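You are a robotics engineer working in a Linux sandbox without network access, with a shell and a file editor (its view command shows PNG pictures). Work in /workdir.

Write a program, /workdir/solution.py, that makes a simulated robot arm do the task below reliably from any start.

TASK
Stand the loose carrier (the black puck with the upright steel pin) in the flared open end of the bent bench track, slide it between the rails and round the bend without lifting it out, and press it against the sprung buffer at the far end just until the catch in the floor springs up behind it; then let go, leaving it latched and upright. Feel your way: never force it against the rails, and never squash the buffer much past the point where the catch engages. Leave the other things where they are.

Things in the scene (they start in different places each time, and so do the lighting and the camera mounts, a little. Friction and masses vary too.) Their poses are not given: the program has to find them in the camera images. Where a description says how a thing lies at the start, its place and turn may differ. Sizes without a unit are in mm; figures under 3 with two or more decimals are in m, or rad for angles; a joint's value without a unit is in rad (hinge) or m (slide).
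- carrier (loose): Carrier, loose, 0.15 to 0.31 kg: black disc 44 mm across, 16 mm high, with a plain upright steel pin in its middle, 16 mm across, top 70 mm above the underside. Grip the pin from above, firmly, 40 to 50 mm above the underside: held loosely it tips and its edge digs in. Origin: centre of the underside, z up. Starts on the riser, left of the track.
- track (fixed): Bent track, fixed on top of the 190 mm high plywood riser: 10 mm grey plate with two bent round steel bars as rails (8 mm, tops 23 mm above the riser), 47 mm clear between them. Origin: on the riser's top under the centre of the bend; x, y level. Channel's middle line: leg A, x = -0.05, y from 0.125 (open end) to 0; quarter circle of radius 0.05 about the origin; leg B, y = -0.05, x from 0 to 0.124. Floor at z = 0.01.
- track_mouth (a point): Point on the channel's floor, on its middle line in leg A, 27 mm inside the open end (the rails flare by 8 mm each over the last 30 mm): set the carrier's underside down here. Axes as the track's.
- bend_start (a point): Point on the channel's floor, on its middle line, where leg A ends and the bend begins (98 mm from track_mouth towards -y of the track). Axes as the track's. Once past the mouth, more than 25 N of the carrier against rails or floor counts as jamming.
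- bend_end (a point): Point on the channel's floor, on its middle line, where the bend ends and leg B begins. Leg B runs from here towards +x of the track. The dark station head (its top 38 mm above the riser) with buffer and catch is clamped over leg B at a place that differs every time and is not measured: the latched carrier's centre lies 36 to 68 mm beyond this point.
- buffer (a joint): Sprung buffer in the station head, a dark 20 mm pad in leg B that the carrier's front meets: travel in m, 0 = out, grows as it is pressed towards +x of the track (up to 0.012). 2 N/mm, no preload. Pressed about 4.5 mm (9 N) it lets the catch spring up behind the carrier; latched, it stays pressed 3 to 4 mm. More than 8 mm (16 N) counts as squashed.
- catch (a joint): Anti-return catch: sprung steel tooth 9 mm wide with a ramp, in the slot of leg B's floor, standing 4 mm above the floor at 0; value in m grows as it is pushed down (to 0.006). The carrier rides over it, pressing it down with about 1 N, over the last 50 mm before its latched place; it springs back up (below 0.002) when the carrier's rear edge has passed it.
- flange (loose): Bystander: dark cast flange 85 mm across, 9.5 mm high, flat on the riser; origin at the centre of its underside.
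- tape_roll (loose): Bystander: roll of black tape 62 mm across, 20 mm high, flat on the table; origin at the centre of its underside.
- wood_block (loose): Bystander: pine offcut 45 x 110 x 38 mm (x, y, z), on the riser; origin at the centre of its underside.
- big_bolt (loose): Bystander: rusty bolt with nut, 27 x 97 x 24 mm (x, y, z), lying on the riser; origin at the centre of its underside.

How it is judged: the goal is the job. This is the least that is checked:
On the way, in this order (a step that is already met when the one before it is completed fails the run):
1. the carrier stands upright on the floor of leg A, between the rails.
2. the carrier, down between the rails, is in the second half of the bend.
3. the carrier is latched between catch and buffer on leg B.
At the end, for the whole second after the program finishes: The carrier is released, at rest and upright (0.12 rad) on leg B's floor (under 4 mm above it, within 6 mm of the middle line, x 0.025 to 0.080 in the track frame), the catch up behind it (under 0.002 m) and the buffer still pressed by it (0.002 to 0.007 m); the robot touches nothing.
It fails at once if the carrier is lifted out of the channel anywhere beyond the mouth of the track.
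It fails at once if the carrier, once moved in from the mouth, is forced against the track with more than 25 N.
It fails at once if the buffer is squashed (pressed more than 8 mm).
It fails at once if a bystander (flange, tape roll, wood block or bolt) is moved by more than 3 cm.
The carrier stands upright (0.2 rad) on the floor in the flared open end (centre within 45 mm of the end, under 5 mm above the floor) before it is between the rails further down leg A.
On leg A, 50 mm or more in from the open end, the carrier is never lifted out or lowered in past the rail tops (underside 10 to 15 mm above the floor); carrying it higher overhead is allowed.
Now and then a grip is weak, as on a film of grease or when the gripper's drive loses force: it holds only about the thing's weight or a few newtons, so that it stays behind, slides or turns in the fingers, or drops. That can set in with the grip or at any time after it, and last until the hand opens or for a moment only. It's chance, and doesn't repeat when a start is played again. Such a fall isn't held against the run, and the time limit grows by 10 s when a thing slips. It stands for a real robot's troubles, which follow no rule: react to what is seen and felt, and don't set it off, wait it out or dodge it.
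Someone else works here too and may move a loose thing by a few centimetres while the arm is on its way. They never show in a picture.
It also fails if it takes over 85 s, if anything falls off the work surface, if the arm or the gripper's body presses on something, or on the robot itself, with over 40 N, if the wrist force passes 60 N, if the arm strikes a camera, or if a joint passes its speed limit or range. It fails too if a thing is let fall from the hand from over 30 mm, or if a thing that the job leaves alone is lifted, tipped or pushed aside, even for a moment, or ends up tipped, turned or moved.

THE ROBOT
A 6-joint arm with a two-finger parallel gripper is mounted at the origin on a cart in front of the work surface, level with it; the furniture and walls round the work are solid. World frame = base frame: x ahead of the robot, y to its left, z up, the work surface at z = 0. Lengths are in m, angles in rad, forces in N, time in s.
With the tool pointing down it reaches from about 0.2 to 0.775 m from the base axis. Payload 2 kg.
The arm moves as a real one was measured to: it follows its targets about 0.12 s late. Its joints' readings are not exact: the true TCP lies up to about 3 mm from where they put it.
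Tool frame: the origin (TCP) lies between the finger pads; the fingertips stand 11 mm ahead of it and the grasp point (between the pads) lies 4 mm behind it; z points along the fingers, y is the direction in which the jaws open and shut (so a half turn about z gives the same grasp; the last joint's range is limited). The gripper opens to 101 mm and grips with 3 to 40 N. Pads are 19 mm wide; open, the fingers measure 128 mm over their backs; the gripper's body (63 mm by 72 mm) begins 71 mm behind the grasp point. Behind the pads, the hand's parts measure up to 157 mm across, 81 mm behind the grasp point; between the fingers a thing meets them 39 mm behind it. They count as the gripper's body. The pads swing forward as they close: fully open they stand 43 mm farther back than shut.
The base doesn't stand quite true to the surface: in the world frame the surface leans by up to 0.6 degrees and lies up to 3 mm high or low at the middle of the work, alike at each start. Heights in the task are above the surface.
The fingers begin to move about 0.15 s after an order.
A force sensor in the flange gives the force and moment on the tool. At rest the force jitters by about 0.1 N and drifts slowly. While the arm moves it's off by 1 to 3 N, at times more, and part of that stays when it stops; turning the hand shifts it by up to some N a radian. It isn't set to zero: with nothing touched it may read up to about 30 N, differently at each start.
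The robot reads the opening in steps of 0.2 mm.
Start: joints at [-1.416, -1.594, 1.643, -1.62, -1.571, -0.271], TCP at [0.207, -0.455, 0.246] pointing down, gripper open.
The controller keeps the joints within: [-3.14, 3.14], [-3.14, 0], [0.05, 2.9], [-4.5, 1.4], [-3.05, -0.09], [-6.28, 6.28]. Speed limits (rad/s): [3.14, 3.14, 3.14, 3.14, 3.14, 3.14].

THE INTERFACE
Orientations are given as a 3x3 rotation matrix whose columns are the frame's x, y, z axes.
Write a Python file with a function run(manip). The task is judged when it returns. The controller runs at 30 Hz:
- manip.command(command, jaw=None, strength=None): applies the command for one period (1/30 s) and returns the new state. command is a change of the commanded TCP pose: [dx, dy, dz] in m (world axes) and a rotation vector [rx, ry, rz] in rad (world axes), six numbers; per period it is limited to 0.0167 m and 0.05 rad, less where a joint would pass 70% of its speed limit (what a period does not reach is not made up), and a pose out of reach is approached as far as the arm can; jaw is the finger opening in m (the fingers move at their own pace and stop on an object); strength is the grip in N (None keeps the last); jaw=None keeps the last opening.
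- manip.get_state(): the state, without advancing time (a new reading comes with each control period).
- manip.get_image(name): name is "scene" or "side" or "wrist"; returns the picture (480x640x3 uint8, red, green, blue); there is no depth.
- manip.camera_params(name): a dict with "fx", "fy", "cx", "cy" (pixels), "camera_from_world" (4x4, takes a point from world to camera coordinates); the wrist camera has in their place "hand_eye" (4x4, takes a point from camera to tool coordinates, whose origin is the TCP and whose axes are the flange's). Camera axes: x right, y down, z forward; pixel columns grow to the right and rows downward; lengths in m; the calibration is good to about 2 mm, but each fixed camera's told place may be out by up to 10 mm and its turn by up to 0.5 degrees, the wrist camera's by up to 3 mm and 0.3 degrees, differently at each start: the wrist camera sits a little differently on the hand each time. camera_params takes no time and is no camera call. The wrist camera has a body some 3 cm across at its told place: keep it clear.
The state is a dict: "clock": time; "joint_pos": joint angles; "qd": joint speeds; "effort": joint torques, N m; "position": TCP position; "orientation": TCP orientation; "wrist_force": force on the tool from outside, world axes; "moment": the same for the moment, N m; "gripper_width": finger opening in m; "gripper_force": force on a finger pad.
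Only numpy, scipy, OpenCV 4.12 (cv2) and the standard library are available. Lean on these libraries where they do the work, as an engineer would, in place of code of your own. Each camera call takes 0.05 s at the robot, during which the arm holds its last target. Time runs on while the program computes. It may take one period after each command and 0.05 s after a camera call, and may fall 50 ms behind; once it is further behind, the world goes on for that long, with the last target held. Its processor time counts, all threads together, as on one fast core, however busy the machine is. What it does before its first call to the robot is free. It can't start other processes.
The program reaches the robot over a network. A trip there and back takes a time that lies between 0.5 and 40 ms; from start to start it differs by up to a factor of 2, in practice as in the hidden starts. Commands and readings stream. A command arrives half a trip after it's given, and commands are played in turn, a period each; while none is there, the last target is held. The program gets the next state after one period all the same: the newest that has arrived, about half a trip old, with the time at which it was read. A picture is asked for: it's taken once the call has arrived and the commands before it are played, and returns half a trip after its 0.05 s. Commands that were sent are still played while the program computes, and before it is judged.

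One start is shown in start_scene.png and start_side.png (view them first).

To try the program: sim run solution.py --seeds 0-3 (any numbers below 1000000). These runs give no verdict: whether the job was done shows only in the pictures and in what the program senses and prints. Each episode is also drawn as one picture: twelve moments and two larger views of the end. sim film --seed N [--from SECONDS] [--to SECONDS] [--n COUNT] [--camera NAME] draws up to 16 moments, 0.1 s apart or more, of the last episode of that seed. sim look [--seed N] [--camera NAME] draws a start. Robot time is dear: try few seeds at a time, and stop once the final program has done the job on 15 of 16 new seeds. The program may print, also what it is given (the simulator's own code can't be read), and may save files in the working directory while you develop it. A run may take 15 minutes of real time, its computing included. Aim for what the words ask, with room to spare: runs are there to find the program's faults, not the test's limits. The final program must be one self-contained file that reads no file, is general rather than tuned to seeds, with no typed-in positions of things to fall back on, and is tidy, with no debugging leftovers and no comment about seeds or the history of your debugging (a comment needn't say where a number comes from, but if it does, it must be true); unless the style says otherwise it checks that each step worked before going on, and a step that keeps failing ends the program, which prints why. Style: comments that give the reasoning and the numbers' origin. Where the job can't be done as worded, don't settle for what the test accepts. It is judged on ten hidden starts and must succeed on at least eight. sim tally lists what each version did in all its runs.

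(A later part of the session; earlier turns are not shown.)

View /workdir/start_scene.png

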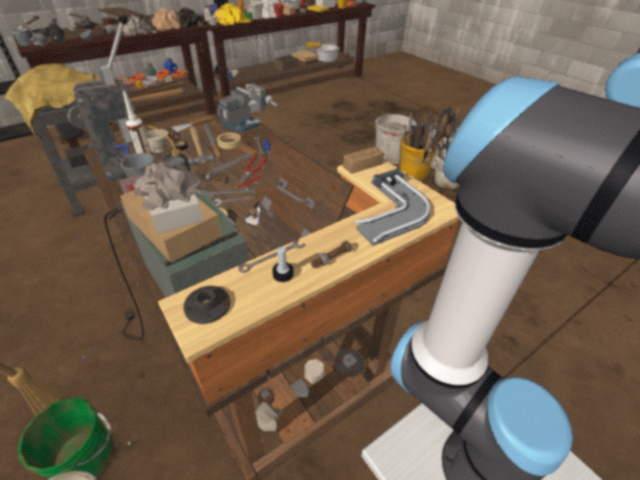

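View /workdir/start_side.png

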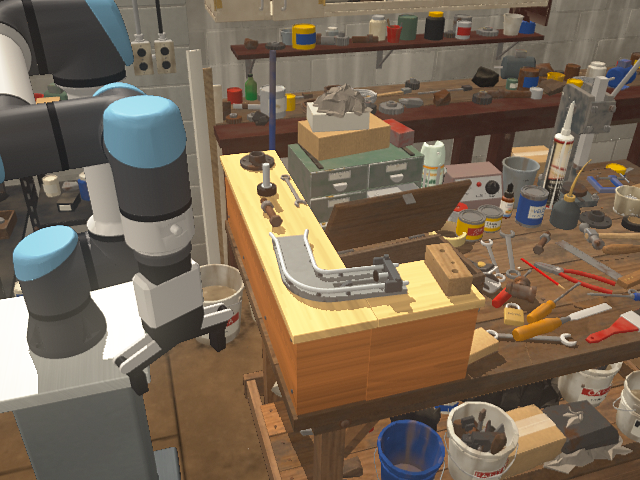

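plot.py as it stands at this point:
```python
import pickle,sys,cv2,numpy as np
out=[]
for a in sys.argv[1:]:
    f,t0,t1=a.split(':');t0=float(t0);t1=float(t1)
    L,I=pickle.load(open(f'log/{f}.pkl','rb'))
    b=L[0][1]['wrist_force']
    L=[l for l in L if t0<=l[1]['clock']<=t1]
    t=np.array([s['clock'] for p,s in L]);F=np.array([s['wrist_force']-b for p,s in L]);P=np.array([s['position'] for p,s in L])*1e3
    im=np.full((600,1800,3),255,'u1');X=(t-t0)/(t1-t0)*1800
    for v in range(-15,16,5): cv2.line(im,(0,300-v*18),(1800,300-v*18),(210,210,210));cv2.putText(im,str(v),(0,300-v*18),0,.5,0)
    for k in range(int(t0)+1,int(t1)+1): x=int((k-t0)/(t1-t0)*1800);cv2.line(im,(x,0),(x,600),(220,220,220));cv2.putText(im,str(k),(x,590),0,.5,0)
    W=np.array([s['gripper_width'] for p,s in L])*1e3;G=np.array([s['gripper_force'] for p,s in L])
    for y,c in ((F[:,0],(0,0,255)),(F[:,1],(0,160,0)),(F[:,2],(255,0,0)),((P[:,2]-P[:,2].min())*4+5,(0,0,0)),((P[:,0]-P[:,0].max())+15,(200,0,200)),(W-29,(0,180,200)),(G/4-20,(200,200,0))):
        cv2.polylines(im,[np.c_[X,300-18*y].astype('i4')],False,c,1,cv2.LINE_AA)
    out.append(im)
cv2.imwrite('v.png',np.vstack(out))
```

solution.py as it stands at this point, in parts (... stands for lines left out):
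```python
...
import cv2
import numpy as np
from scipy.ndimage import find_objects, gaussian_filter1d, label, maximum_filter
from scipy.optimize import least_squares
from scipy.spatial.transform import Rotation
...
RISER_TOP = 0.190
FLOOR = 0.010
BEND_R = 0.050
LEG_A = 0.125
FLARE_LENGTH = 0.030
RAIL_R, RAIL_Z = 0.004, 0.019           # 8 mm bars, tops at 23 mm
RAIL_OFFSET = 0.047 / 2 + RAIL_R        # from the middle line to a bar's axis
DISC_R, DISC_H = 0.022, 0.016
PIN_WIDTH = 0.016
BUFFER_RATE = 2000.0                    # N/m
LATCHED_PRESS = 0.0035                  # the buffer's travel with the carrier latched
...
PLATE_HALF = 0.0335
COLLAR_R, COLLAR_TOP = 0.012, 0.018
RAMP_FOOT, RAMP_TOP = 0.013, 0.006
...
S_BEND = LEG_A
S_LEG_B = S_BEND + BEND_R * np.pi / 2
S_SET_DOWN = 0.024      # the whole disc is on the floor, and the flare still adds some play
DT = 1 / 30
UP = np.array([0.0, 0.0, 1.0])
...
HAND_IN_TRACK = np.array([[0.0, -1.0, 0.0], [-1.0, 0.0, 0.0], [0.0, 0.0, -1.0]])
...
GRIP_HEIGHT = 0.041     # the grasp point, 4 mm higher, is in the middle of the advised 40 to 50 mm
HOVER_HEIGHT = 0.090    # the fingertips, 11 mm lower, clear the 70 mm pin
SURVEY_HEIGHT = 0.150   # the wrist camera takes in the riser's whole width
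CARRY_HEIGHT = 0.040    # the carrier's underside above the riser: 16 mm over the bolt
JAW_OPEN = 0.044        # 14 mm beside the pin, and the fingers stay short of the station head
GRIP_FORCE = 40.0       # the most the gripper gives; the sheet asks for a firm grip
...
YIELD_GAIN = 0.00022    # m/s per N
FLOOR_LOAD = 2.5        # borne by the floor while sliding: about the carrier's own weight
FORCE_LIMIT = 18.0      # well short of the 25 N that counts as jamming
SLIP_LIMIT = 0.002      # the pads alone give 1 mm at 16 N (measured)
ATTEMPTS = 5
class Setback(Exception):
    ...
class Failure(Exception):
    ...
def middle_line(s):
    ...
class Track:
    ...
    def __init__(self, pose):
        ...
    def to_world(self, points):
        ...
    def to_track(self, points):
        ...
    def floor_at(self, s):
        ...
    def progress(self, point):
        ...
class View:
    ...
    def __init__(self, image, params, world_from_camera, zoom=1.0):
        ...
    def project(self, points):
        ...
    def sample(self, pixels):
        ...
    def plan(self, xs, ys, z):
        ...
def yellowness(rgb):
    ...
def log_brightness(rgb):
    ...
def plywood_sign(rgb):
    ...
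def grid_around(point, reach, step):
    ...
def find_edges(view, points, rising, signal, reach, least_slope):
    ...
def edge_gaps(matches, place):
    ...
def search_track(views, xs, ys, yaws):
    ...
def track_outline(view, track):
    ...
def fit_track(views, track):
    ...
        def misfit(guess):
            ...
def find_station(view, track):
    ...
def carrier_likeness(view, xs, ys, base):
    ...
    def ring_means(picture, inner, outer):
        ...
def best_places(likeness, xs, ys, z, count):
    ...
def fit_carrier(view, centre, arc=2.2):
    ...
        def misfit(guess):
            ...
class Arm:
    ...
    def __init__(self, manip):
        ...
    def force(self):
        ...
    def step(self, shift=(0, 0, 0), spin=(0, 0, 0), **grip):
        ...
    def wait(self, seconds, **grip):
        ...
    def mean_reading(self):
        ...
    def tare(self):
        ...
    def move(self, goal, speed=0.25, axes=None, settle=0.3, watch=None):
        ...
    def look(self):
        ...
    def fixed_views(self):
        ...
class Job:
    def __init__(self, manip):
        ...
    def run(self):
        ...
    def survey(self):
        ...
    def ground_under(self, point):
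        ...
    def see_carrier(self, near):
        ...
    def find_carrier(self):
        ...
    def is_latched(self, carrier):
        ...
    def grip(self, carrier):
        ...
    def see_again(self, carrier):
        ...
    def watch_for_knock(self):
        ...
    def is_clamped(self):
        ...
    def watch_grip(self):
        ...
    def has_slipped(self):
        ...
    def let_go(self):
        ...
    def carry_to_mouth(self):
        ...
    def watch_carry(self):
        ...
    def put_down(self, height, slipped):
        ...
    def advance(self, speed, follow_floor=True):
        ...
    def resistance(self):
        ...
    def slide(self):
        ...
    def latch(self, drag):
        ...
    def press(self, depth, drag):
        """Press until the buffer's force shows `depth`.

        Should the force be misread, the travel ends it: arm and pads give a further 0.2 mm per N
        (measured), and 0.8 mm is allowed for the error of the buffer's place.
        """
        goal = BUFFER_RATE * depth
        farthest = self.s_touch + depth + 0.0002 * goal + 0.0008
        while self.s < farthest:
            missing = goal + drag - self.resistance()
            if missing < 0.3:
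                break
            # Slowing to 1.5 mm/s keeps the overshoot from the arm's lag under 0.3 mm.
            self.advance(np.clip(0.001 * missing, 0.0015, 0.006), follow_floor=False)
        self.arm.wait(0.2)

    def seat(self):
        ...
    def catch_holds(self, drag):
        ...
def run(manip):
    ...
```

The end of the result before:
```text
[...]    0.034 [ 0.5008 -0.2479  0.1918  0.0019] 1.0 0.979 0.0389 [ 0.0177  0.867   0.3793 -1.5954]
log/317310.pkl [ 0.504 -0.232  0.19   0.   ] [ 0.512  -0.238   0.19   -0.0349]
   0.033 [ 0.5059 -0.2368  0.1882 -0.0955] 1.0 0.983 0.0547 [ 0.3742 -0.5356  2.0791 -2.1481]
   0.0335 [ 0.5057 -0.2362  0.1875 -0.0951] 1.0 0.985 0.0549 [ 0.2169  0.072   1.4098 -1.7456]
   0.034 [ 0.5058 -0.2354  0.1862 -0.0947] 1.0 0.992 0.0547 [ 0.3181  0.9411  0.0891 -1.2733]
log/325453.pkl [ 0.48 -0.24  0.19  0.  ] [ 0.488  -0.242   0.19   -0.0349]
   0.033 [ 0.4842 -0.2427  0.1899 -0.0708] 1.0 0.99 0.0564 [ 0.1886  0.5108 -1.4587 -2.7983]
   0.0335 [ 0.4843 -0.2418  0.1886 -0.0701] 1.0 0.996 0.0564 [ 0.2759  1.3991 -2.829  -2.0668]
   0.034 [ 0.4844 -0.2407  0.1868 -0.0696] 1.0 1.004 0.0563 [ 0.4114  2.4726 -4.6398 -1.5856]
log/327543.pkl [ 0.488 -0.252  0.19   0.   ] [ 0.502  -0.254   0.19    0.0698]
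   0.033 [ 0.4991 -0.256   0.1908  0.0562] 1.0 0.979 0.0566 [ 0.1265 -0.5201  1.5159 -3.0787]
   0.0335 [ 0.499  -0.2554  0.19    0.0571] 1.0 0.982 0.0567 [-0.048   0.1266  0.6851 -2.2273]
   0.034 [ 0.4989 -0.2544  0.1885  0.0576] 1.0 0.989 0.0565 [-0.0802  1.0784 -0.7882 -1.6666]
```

```bash
cd /workdir; sed -i 's/0.0002 \* goal + 0.0008/0.0002 * goal + 0.0012/; s/and 0.8 mm is allowed/and 1.2 mm is allowed/' solution.py; cat solution.py dbg.py wrap.py > dev.py; (sim run dev.py --seeds 12-13; sim run dev.py --seeds 18-25) | grep -v -e drawn -e '\.seat' | sed 's/array//g; s/np.float64//g; s/(forces smoothed[^)]*)//' | cut -c1-240
```

```text
seed 12: ran (43.35 s, 0.72 s of it while the program computed)
  peaks : {'wrist_N': 14.25, 'joint_speed': 0.4}
  printed:
      .survey t=3.7 F [0.1 0.8 0.4] (([ 0.504 , -0.2478,  0.1912, -0.0796]), 0.985, ([0.0434, 0.0035]), ([0.4576, 0.1941, 0.4336, 0.3021, 0.4076, 0.3161]))
      .grip t=9.4 F [-0.6  0.2  1.9] (([0.4678, 0.1903, 0.1912]), ([ 0.0008,  0.0002, -0.041 ]))
      .put_down t=17.3 F [-1.6  0.6  9.2] (True, (0.008166666666667106))
      .slide t=32.7 F [-0.7  2.   2.2] ((0.9), ([0.    , 0.0004, 0.0004]))
      .press t=35.5 F [-11.4   2.2   2. ] (None, 'over 8.6', ([0.0001, 0.0006, 0.0004]))
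      .catch_holds t=39.2 F [0.5 0.9 2.8] (True, 'over 3.5', ([ 0.0001,  0.0008, -0.0014]))
      .is_latched True pressed 3.6  past catch 0.1
      .done t=40.7
      .BUFFER 3.3 mm
    The carrier is latched and released.
    log/311143.pkl
seed 13: ran (41.88 s, 0.7 s of it while the program computed)
  peaks : {'wrist_N': 12.89, 'joint_speed': 0.38}; upsets: ['carrier was moved 32 mm at 4.9 s']
  printed:
      .survey t=3.8 F [1.2 1.2 0.3] (([ 0.5153, -0.213 ,  0.1906, -0.0612]), 0.984, ([0.0344, 0.0035]), ([ 0.4405,  0.2044,  0.4385, -0.0856,  0.4345,  0.3084]))
      .grip t=9.5 F [-1.3 -0.2  3.8] (([0.4319, 0.172 , 0.1906]), ([-0.0011,  0.0004, -0.041 ]))
      .put_down t=16.9 F [-1.1  1.5  7.6] (True, (0.009000000000000348))
      .slide t=31.7 F [-0.9  1.7  2.6] ((1.2), ([0.    , 0.0001, 0.0011]))
      .press t=34.2 F [-11.    2.5   1.9] (None, 'over 8.6', ([0.    , 0.0004, 0.0011]))
      .catch_holds t=37.9 F [0.2 1.1 2.7] (True, 'over 3.9', ([ 0.    ,  0.0007, -0.0008]))
      .is_latched True pressed 3.9  past catch 0.4
      .done t=39.3
      .BUFFER 3.4 mm
    The carrier is latched and released.
    log/301243.pkl
2 run
seed 18: ran (44.5 s, 0.79 s of it while the program computed)
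  peaks : {'wrist_N': 11.01, 'joint_speed': 0.38}; upsets: ['carrier was moved 35 mm at 5.2 s']
  printed:
      .survey t=3.8 F [ 0.2 -0.   0.6] (([ 0.4954, -0.2366,  0.1921, -0.1004]), 0.984, ([0.063 , 0.0035]), ([0.4422, 0.1656]))
      .grip t=9.5 F [-1.2 -0.1  2.4] (([0.4813, 0.1779, 0.1921]), ([-0.0001,  0.0003, -0.041 ]))
      .put_down t=17.3 F [-0.8  0.6  5.4] (True, (0.008333333333333894))
      .slide t=33.5 F [-1.   0.2  2.4] ((0.7), ([ 0.   ,  0.   , -0.001]))
      .press t=35.8 F [-9.9  0.5  2.5] (None, 'over 8.7', ([ 0.   ,  0.   , -0.001]))
      .catch_holds t=40.3 F [0.9 1.  3.1] (True, 'over 3.9', ([ 0.    ,  0.    , -0.0045]))
      .is_latched True pressed 4.1  past catch 0.6
      .done t=41.8
      .BUFFER 3.2 mm
    The carrier is latched and released.
    log/323761.pkl
seed 19: ran (43.33 s, 0.74 s of it while the program computed)
  peaks : {'wrist_N': 13.15, 'joint_speed': 0.38}
  printed:
      .survey t=3.7 F [ 0.6  0.9 -0.3] (([ 0.5049, -0.241 ,  0.1887, -0.1052]), 0.986, ([0.0419, 0.0035]), ([0.4074, 0.1994, 0.4494, 0.2894]))
      .grip t=9.5 F [-0.5  0.3  2.9] (([0.4266, 0.1905, 0.1887]), ([ 0.0023,  0.0005, -0.041 ]))
      .put_down t=17.3 F [-2.   1.1 10.2] (True, (0.008499999999999987))
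      .slide t=33.1 F [-0.9  2.4  2.4] ((1.2), ([0.0002, 0.0008, 0.0008]))
      .press t=35.5 F [-11.    2.6   3.4] (None, 'over 8.6', ([0.0002, 0.001 , 0.0008]))
      .catch_holds t=39.1 F [0.4 0.9 2.8] (True, 'over 4.0', ([ 0.0002,  0.0012, -0.0009]))
      .is_latched True pressed 3.9  past catch 0.4
      .done t=40.5
      .BUFFER 3.4 mm
    The carrier is latched and released.
    log/302197.pkl
seed 20: ran (43.39 s, 0.74 s of it while the program computed)
  peaks : {'wrist_N': 13.82, 'joint_speed': 0.38}; upsets: ['carrier was moved 26 mm at 5.0 s']
  printed:
      .survey t=3.7 F [ 1.9 -0.1  0.5] (([ 0.5004, -0.2493,  0.194 , -0.0536]), 0.972, ([0.0369, 0.0035]), ([0.439 , 0.1879]))
      .grip t=9.5 F [-1.1 -0.1  2.4] (([0.4242, 0.2058, 0.194 ]), ([ 0.0002,  0.0002, -0.041 ]))
      .put_down t=17.5 F [-2.7  1.3  9.2] (True, (0.008333333333334199))
      .slide t=33.1 F [-1.5  0.7  2.1] ((1.2), ([-0.0001,  0.    ,  0.0004]))
      .press t=35.6 F [-11.5   1.5   2.7] (None, 'over 8.1', ([-0.0001,  0.    ,  0.0004]))
      .catch_holds t=39.3 F [0.2 1.1 2.9] (True, 'over 3.0', ([-0.0001,  0.    , -0.0013]))
      .is_latched True pressed 3.4  past catch -0.1
      .done t=40.7
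      .BUFFER 3.7 mm
    The carrier is latched and released.
    log/313419.pkl
seed 21: ran (41.97 s, 0.77 s of it while the program computed)
  peaks : {'wrist_N': 12.95, 'joint_speed': 0.4}
  printed:
      .survey t=3.5 F [ 0.4 -0.  -0.1] (([ 0.4807, -0.2408,  0.189 , -0.0149]), 0.989, ([0.0431, 0.0035]), ([0.4478, 0.0929, 0.2158, 0.3029, 0.2218, 0.2409]))
      .grip t=8.9 F [-1.2 -0.2  3.3] (([0.4496, 0.0935, 0.189 ]), ([ 0.0002,  0.0005, -0.041 ]))
      .put_down t=16.1 F [-1.7  1.  10.3] (True, (0.008666666666666746))
      .slide t=31.6 F [-1.7  2.   2.2] ((1.4), ([0.    , 0.0004, 0.0011]))
      .press t=34.2 F [-11.8   2.1   2.6] (None, 'over 8.6', ([0.    , 0.0007, 0.0011]))
      .catch_holds t=37.9 F [0.3 0.5 2.7] (True, 'over 3.8', ([ 0.    ,  0.0009, -0.0007]))
      .is_latched True pressed 3.9  past catch 0.4
      .done t=39.3
      .BUFFER 3.1 mm
    The carrier is latched and released.
    log/307286.pkl
seed 22: ran (43.41 s, 0.85 s of it while the program computed)
  peaks : {'wrist_N': 14.0, 'joint_speed': 0.39}
  printed:
      .survey t=3.7 F [0.1 0.1 0.4] (([ 0.4976, -0.2455,  0.1848,  0.0189]), 0.998, ([0.0464, 0.0035]), ([0.4151, 0.1925]))
      .grip t=9.6 F [-1.  -0.4  3.4] (([0.4367, 0.1867, 0.1848]), ([-0.    ,  0.0004, -0.041 ]))
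      .put_down t=17.4 F [-1.9  0.8  8.4] (True, (0.008499999999999293))
      .slide t=33.0 F [-1.3  1.1  2. ] ((1.4), ([0.    , 0.0006, 0.0008]))
      .press t=35.5 F [-11.4   1.6   2.5] (None, 'over 8.7', ([0.    , 0.0009, 0.0008]))
      .catch_holds t=39.2 F [0.4 0.4 2.9] (True, 'over 3.9', ([ 0.    ,  0.0011, -0.001 ]))
      .is_latched True pressed 4.1  past catch 0.6
      .done t=40.7
      .BUFFER 3.3 mm
    The carrier is latched and released.
    log/305819.pkl
seed 23: ran (43.04 s, 0.78 s of it while the program computed)
  peaks : {'wrist_N': 14.13, 'joint_speed': 0.38}; upsets: ['carrier was moved 27 mm at 4.7 s']
  printed:
      .survey t=3.7 F [-0.3 -1.7  0.3] (([ 0.5097, -0.23  ,  0.1949, -0.0894]), 0.978, ([0.0526, 0.0035]), ([0.4067, 0.136 ]))
      .grip t=9.4 F [-1.4  0.1  3.8] (([0.441 , 0.1474, 0.1949]), ([-0.    ,  0.0001, -0.041 ]))
      .put_down t=16.8 F [-2.1  0.7  8.5] (True, (0.00883333333333431))
      .slide t=32.8 F [-1.5  0.7  2.7] ((1.6), ([-0.    ,  0.    ,  0.0011]))
      .press t=35.2 F [-11.5   1.9   3.2] (None, 'over 8.7', ([-0.    ,  0.    ,  0.0011]))
      .catch_holds t=39.0 F [0.5 0.6 2.9] (True, 'over 3.7', ([-0.    ,  0.    , -0.0007]))
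      .is_latched True pressed 4.0  past catch 0.5
      .done t=40.4
      .BUFFER 3.1 mm
    The carrier is latched and released.
    log/294330.pkl
seed 24: ran (42.01 s, 0.83 s of it while the program computed)
  peaks : {'wrist_N': 13.76, 'joint_speed': 0.39}; upsets: ['carrier was moved 35 mm at 4.5 s']
  printed:
      .survey t=3.7 F [-0.4  0.6 -0.1] (([ 0.4786, -0.2098,  0.1877, -0.0109]), 0.984, ([0.0504, 0.0035]), ([0.4144, 0.0917, 0.2124, 0.2577, 0.4164, 0.2977]))
      .grip t=9.1 F [-0.5  0.3  4.1] (([0.4197, 0.0403, 0.1877]), ([ 0.003 ,  0.0003, -0.041 ]))
      .put_down t=15.7 F [-2.4  1.1 10.3] (True, (0.009166666666666441))
      .slide t=31.5 F [-1.6  1.7  2.5] ((1.3), ([-0.    ,  0.0002,  0.0016]))
      .press t=34.2 F [-12.1   1.9   2.6] (None, 'over 8.1', ([-0.    ,  0.0004,  0.0016]))
      .catch_holds t=38.0 F [0.  0.9 3. ] (True, 'over 3.2', ([-0.    ,  0.0006, -0.0004]))
      .is_latched True pressed 3.4  past catch -0.1
      .done t=39.4
      .BUFFER 3.2 mm
    The carrier is latched and released.
    log/322695.pkl
seed 25: ran (41.0 s, 0.81 s of it while the program computed)
  peaks : {'wrist_N': 13.9, 'joint_speed': 0.39}
  printed:
      .survey t=3.7 F [-0.9  0.5  0.5] (([ 0.4852, -0.2516,  0.1897, -0.037 ]), 0.982, ([0.032 , 0.0035]), ([ 0.4239, -0.017 ]))
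      .grip t=8.7 F [-0.2  0.4  3.4] (([ 0.4524, -0.0203,  0.1897]), ([ 0.0028,  0.0004, -0.041 ]))
      .put_down t=15.3 F [-2.5  1.5  9. ] (True, (0.009166666666666858))
      .slide t=30.2 F [-1.6  2.1  2.4] ((1.8), ([-0.0001,  0.0001,  0.0014]))
      .press t=33.1 F [-11.9   1.9   2.1] (None, 'over 8.6', ([-0.0001,  0.0003,  0.0014]))
      .catch_holds t=37.0 F [0.4 1.  2.9] (True, 'over 3.4', ([-0.0001,  0.0004, -0.0005]))
      .is_latched True pressed 3.7  past catch 0.2
      .done t=38.4
      .BUFFER 3.3 mm
    The carrier is latched and released.
    log/300784.pkl
8 run
```

```bash
cd /workdir; python3 plot.py 323761:8:26 323761:25:42; python3 -c "
import pickle,cv2,numpy as np
L,I=pickle.load(open('log/323761.pkl','rb'));print([round(i[3]['clock'],1) for i in I])
a=[I[k][1][150:420,200:440] for k in (7,8,10,12,18,24,30,-4)]
cv2.imwrite('v2.png',cv2.resize(np.vstack([np.hstack(a[i:i+4]) for i in (0,4)])[...,::-1],None,fx=2,fy=2))"
```

View /workdir/v.png

View /workdir/v2.png

```text
[0.0, 0.0, 2.7, 3.8, 6.1, 7.1, 8.4, 9.5, 10.0, 10.8, 12.9, 17.3, 17.9, 18.5, 19.1, 19.7, 20.3, 20.9, 21.4, 22.0, 22.6, 23.2, 23.8, 24.4, 25.0, 25.6, 26.2, 26.8, 27.4, 28.0, 28.6, 29.2, 29.8, 30.4, 31.0, 31.6, 32.2, 32.8, 33.4, 41.8, 41.8, 43.0]
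```

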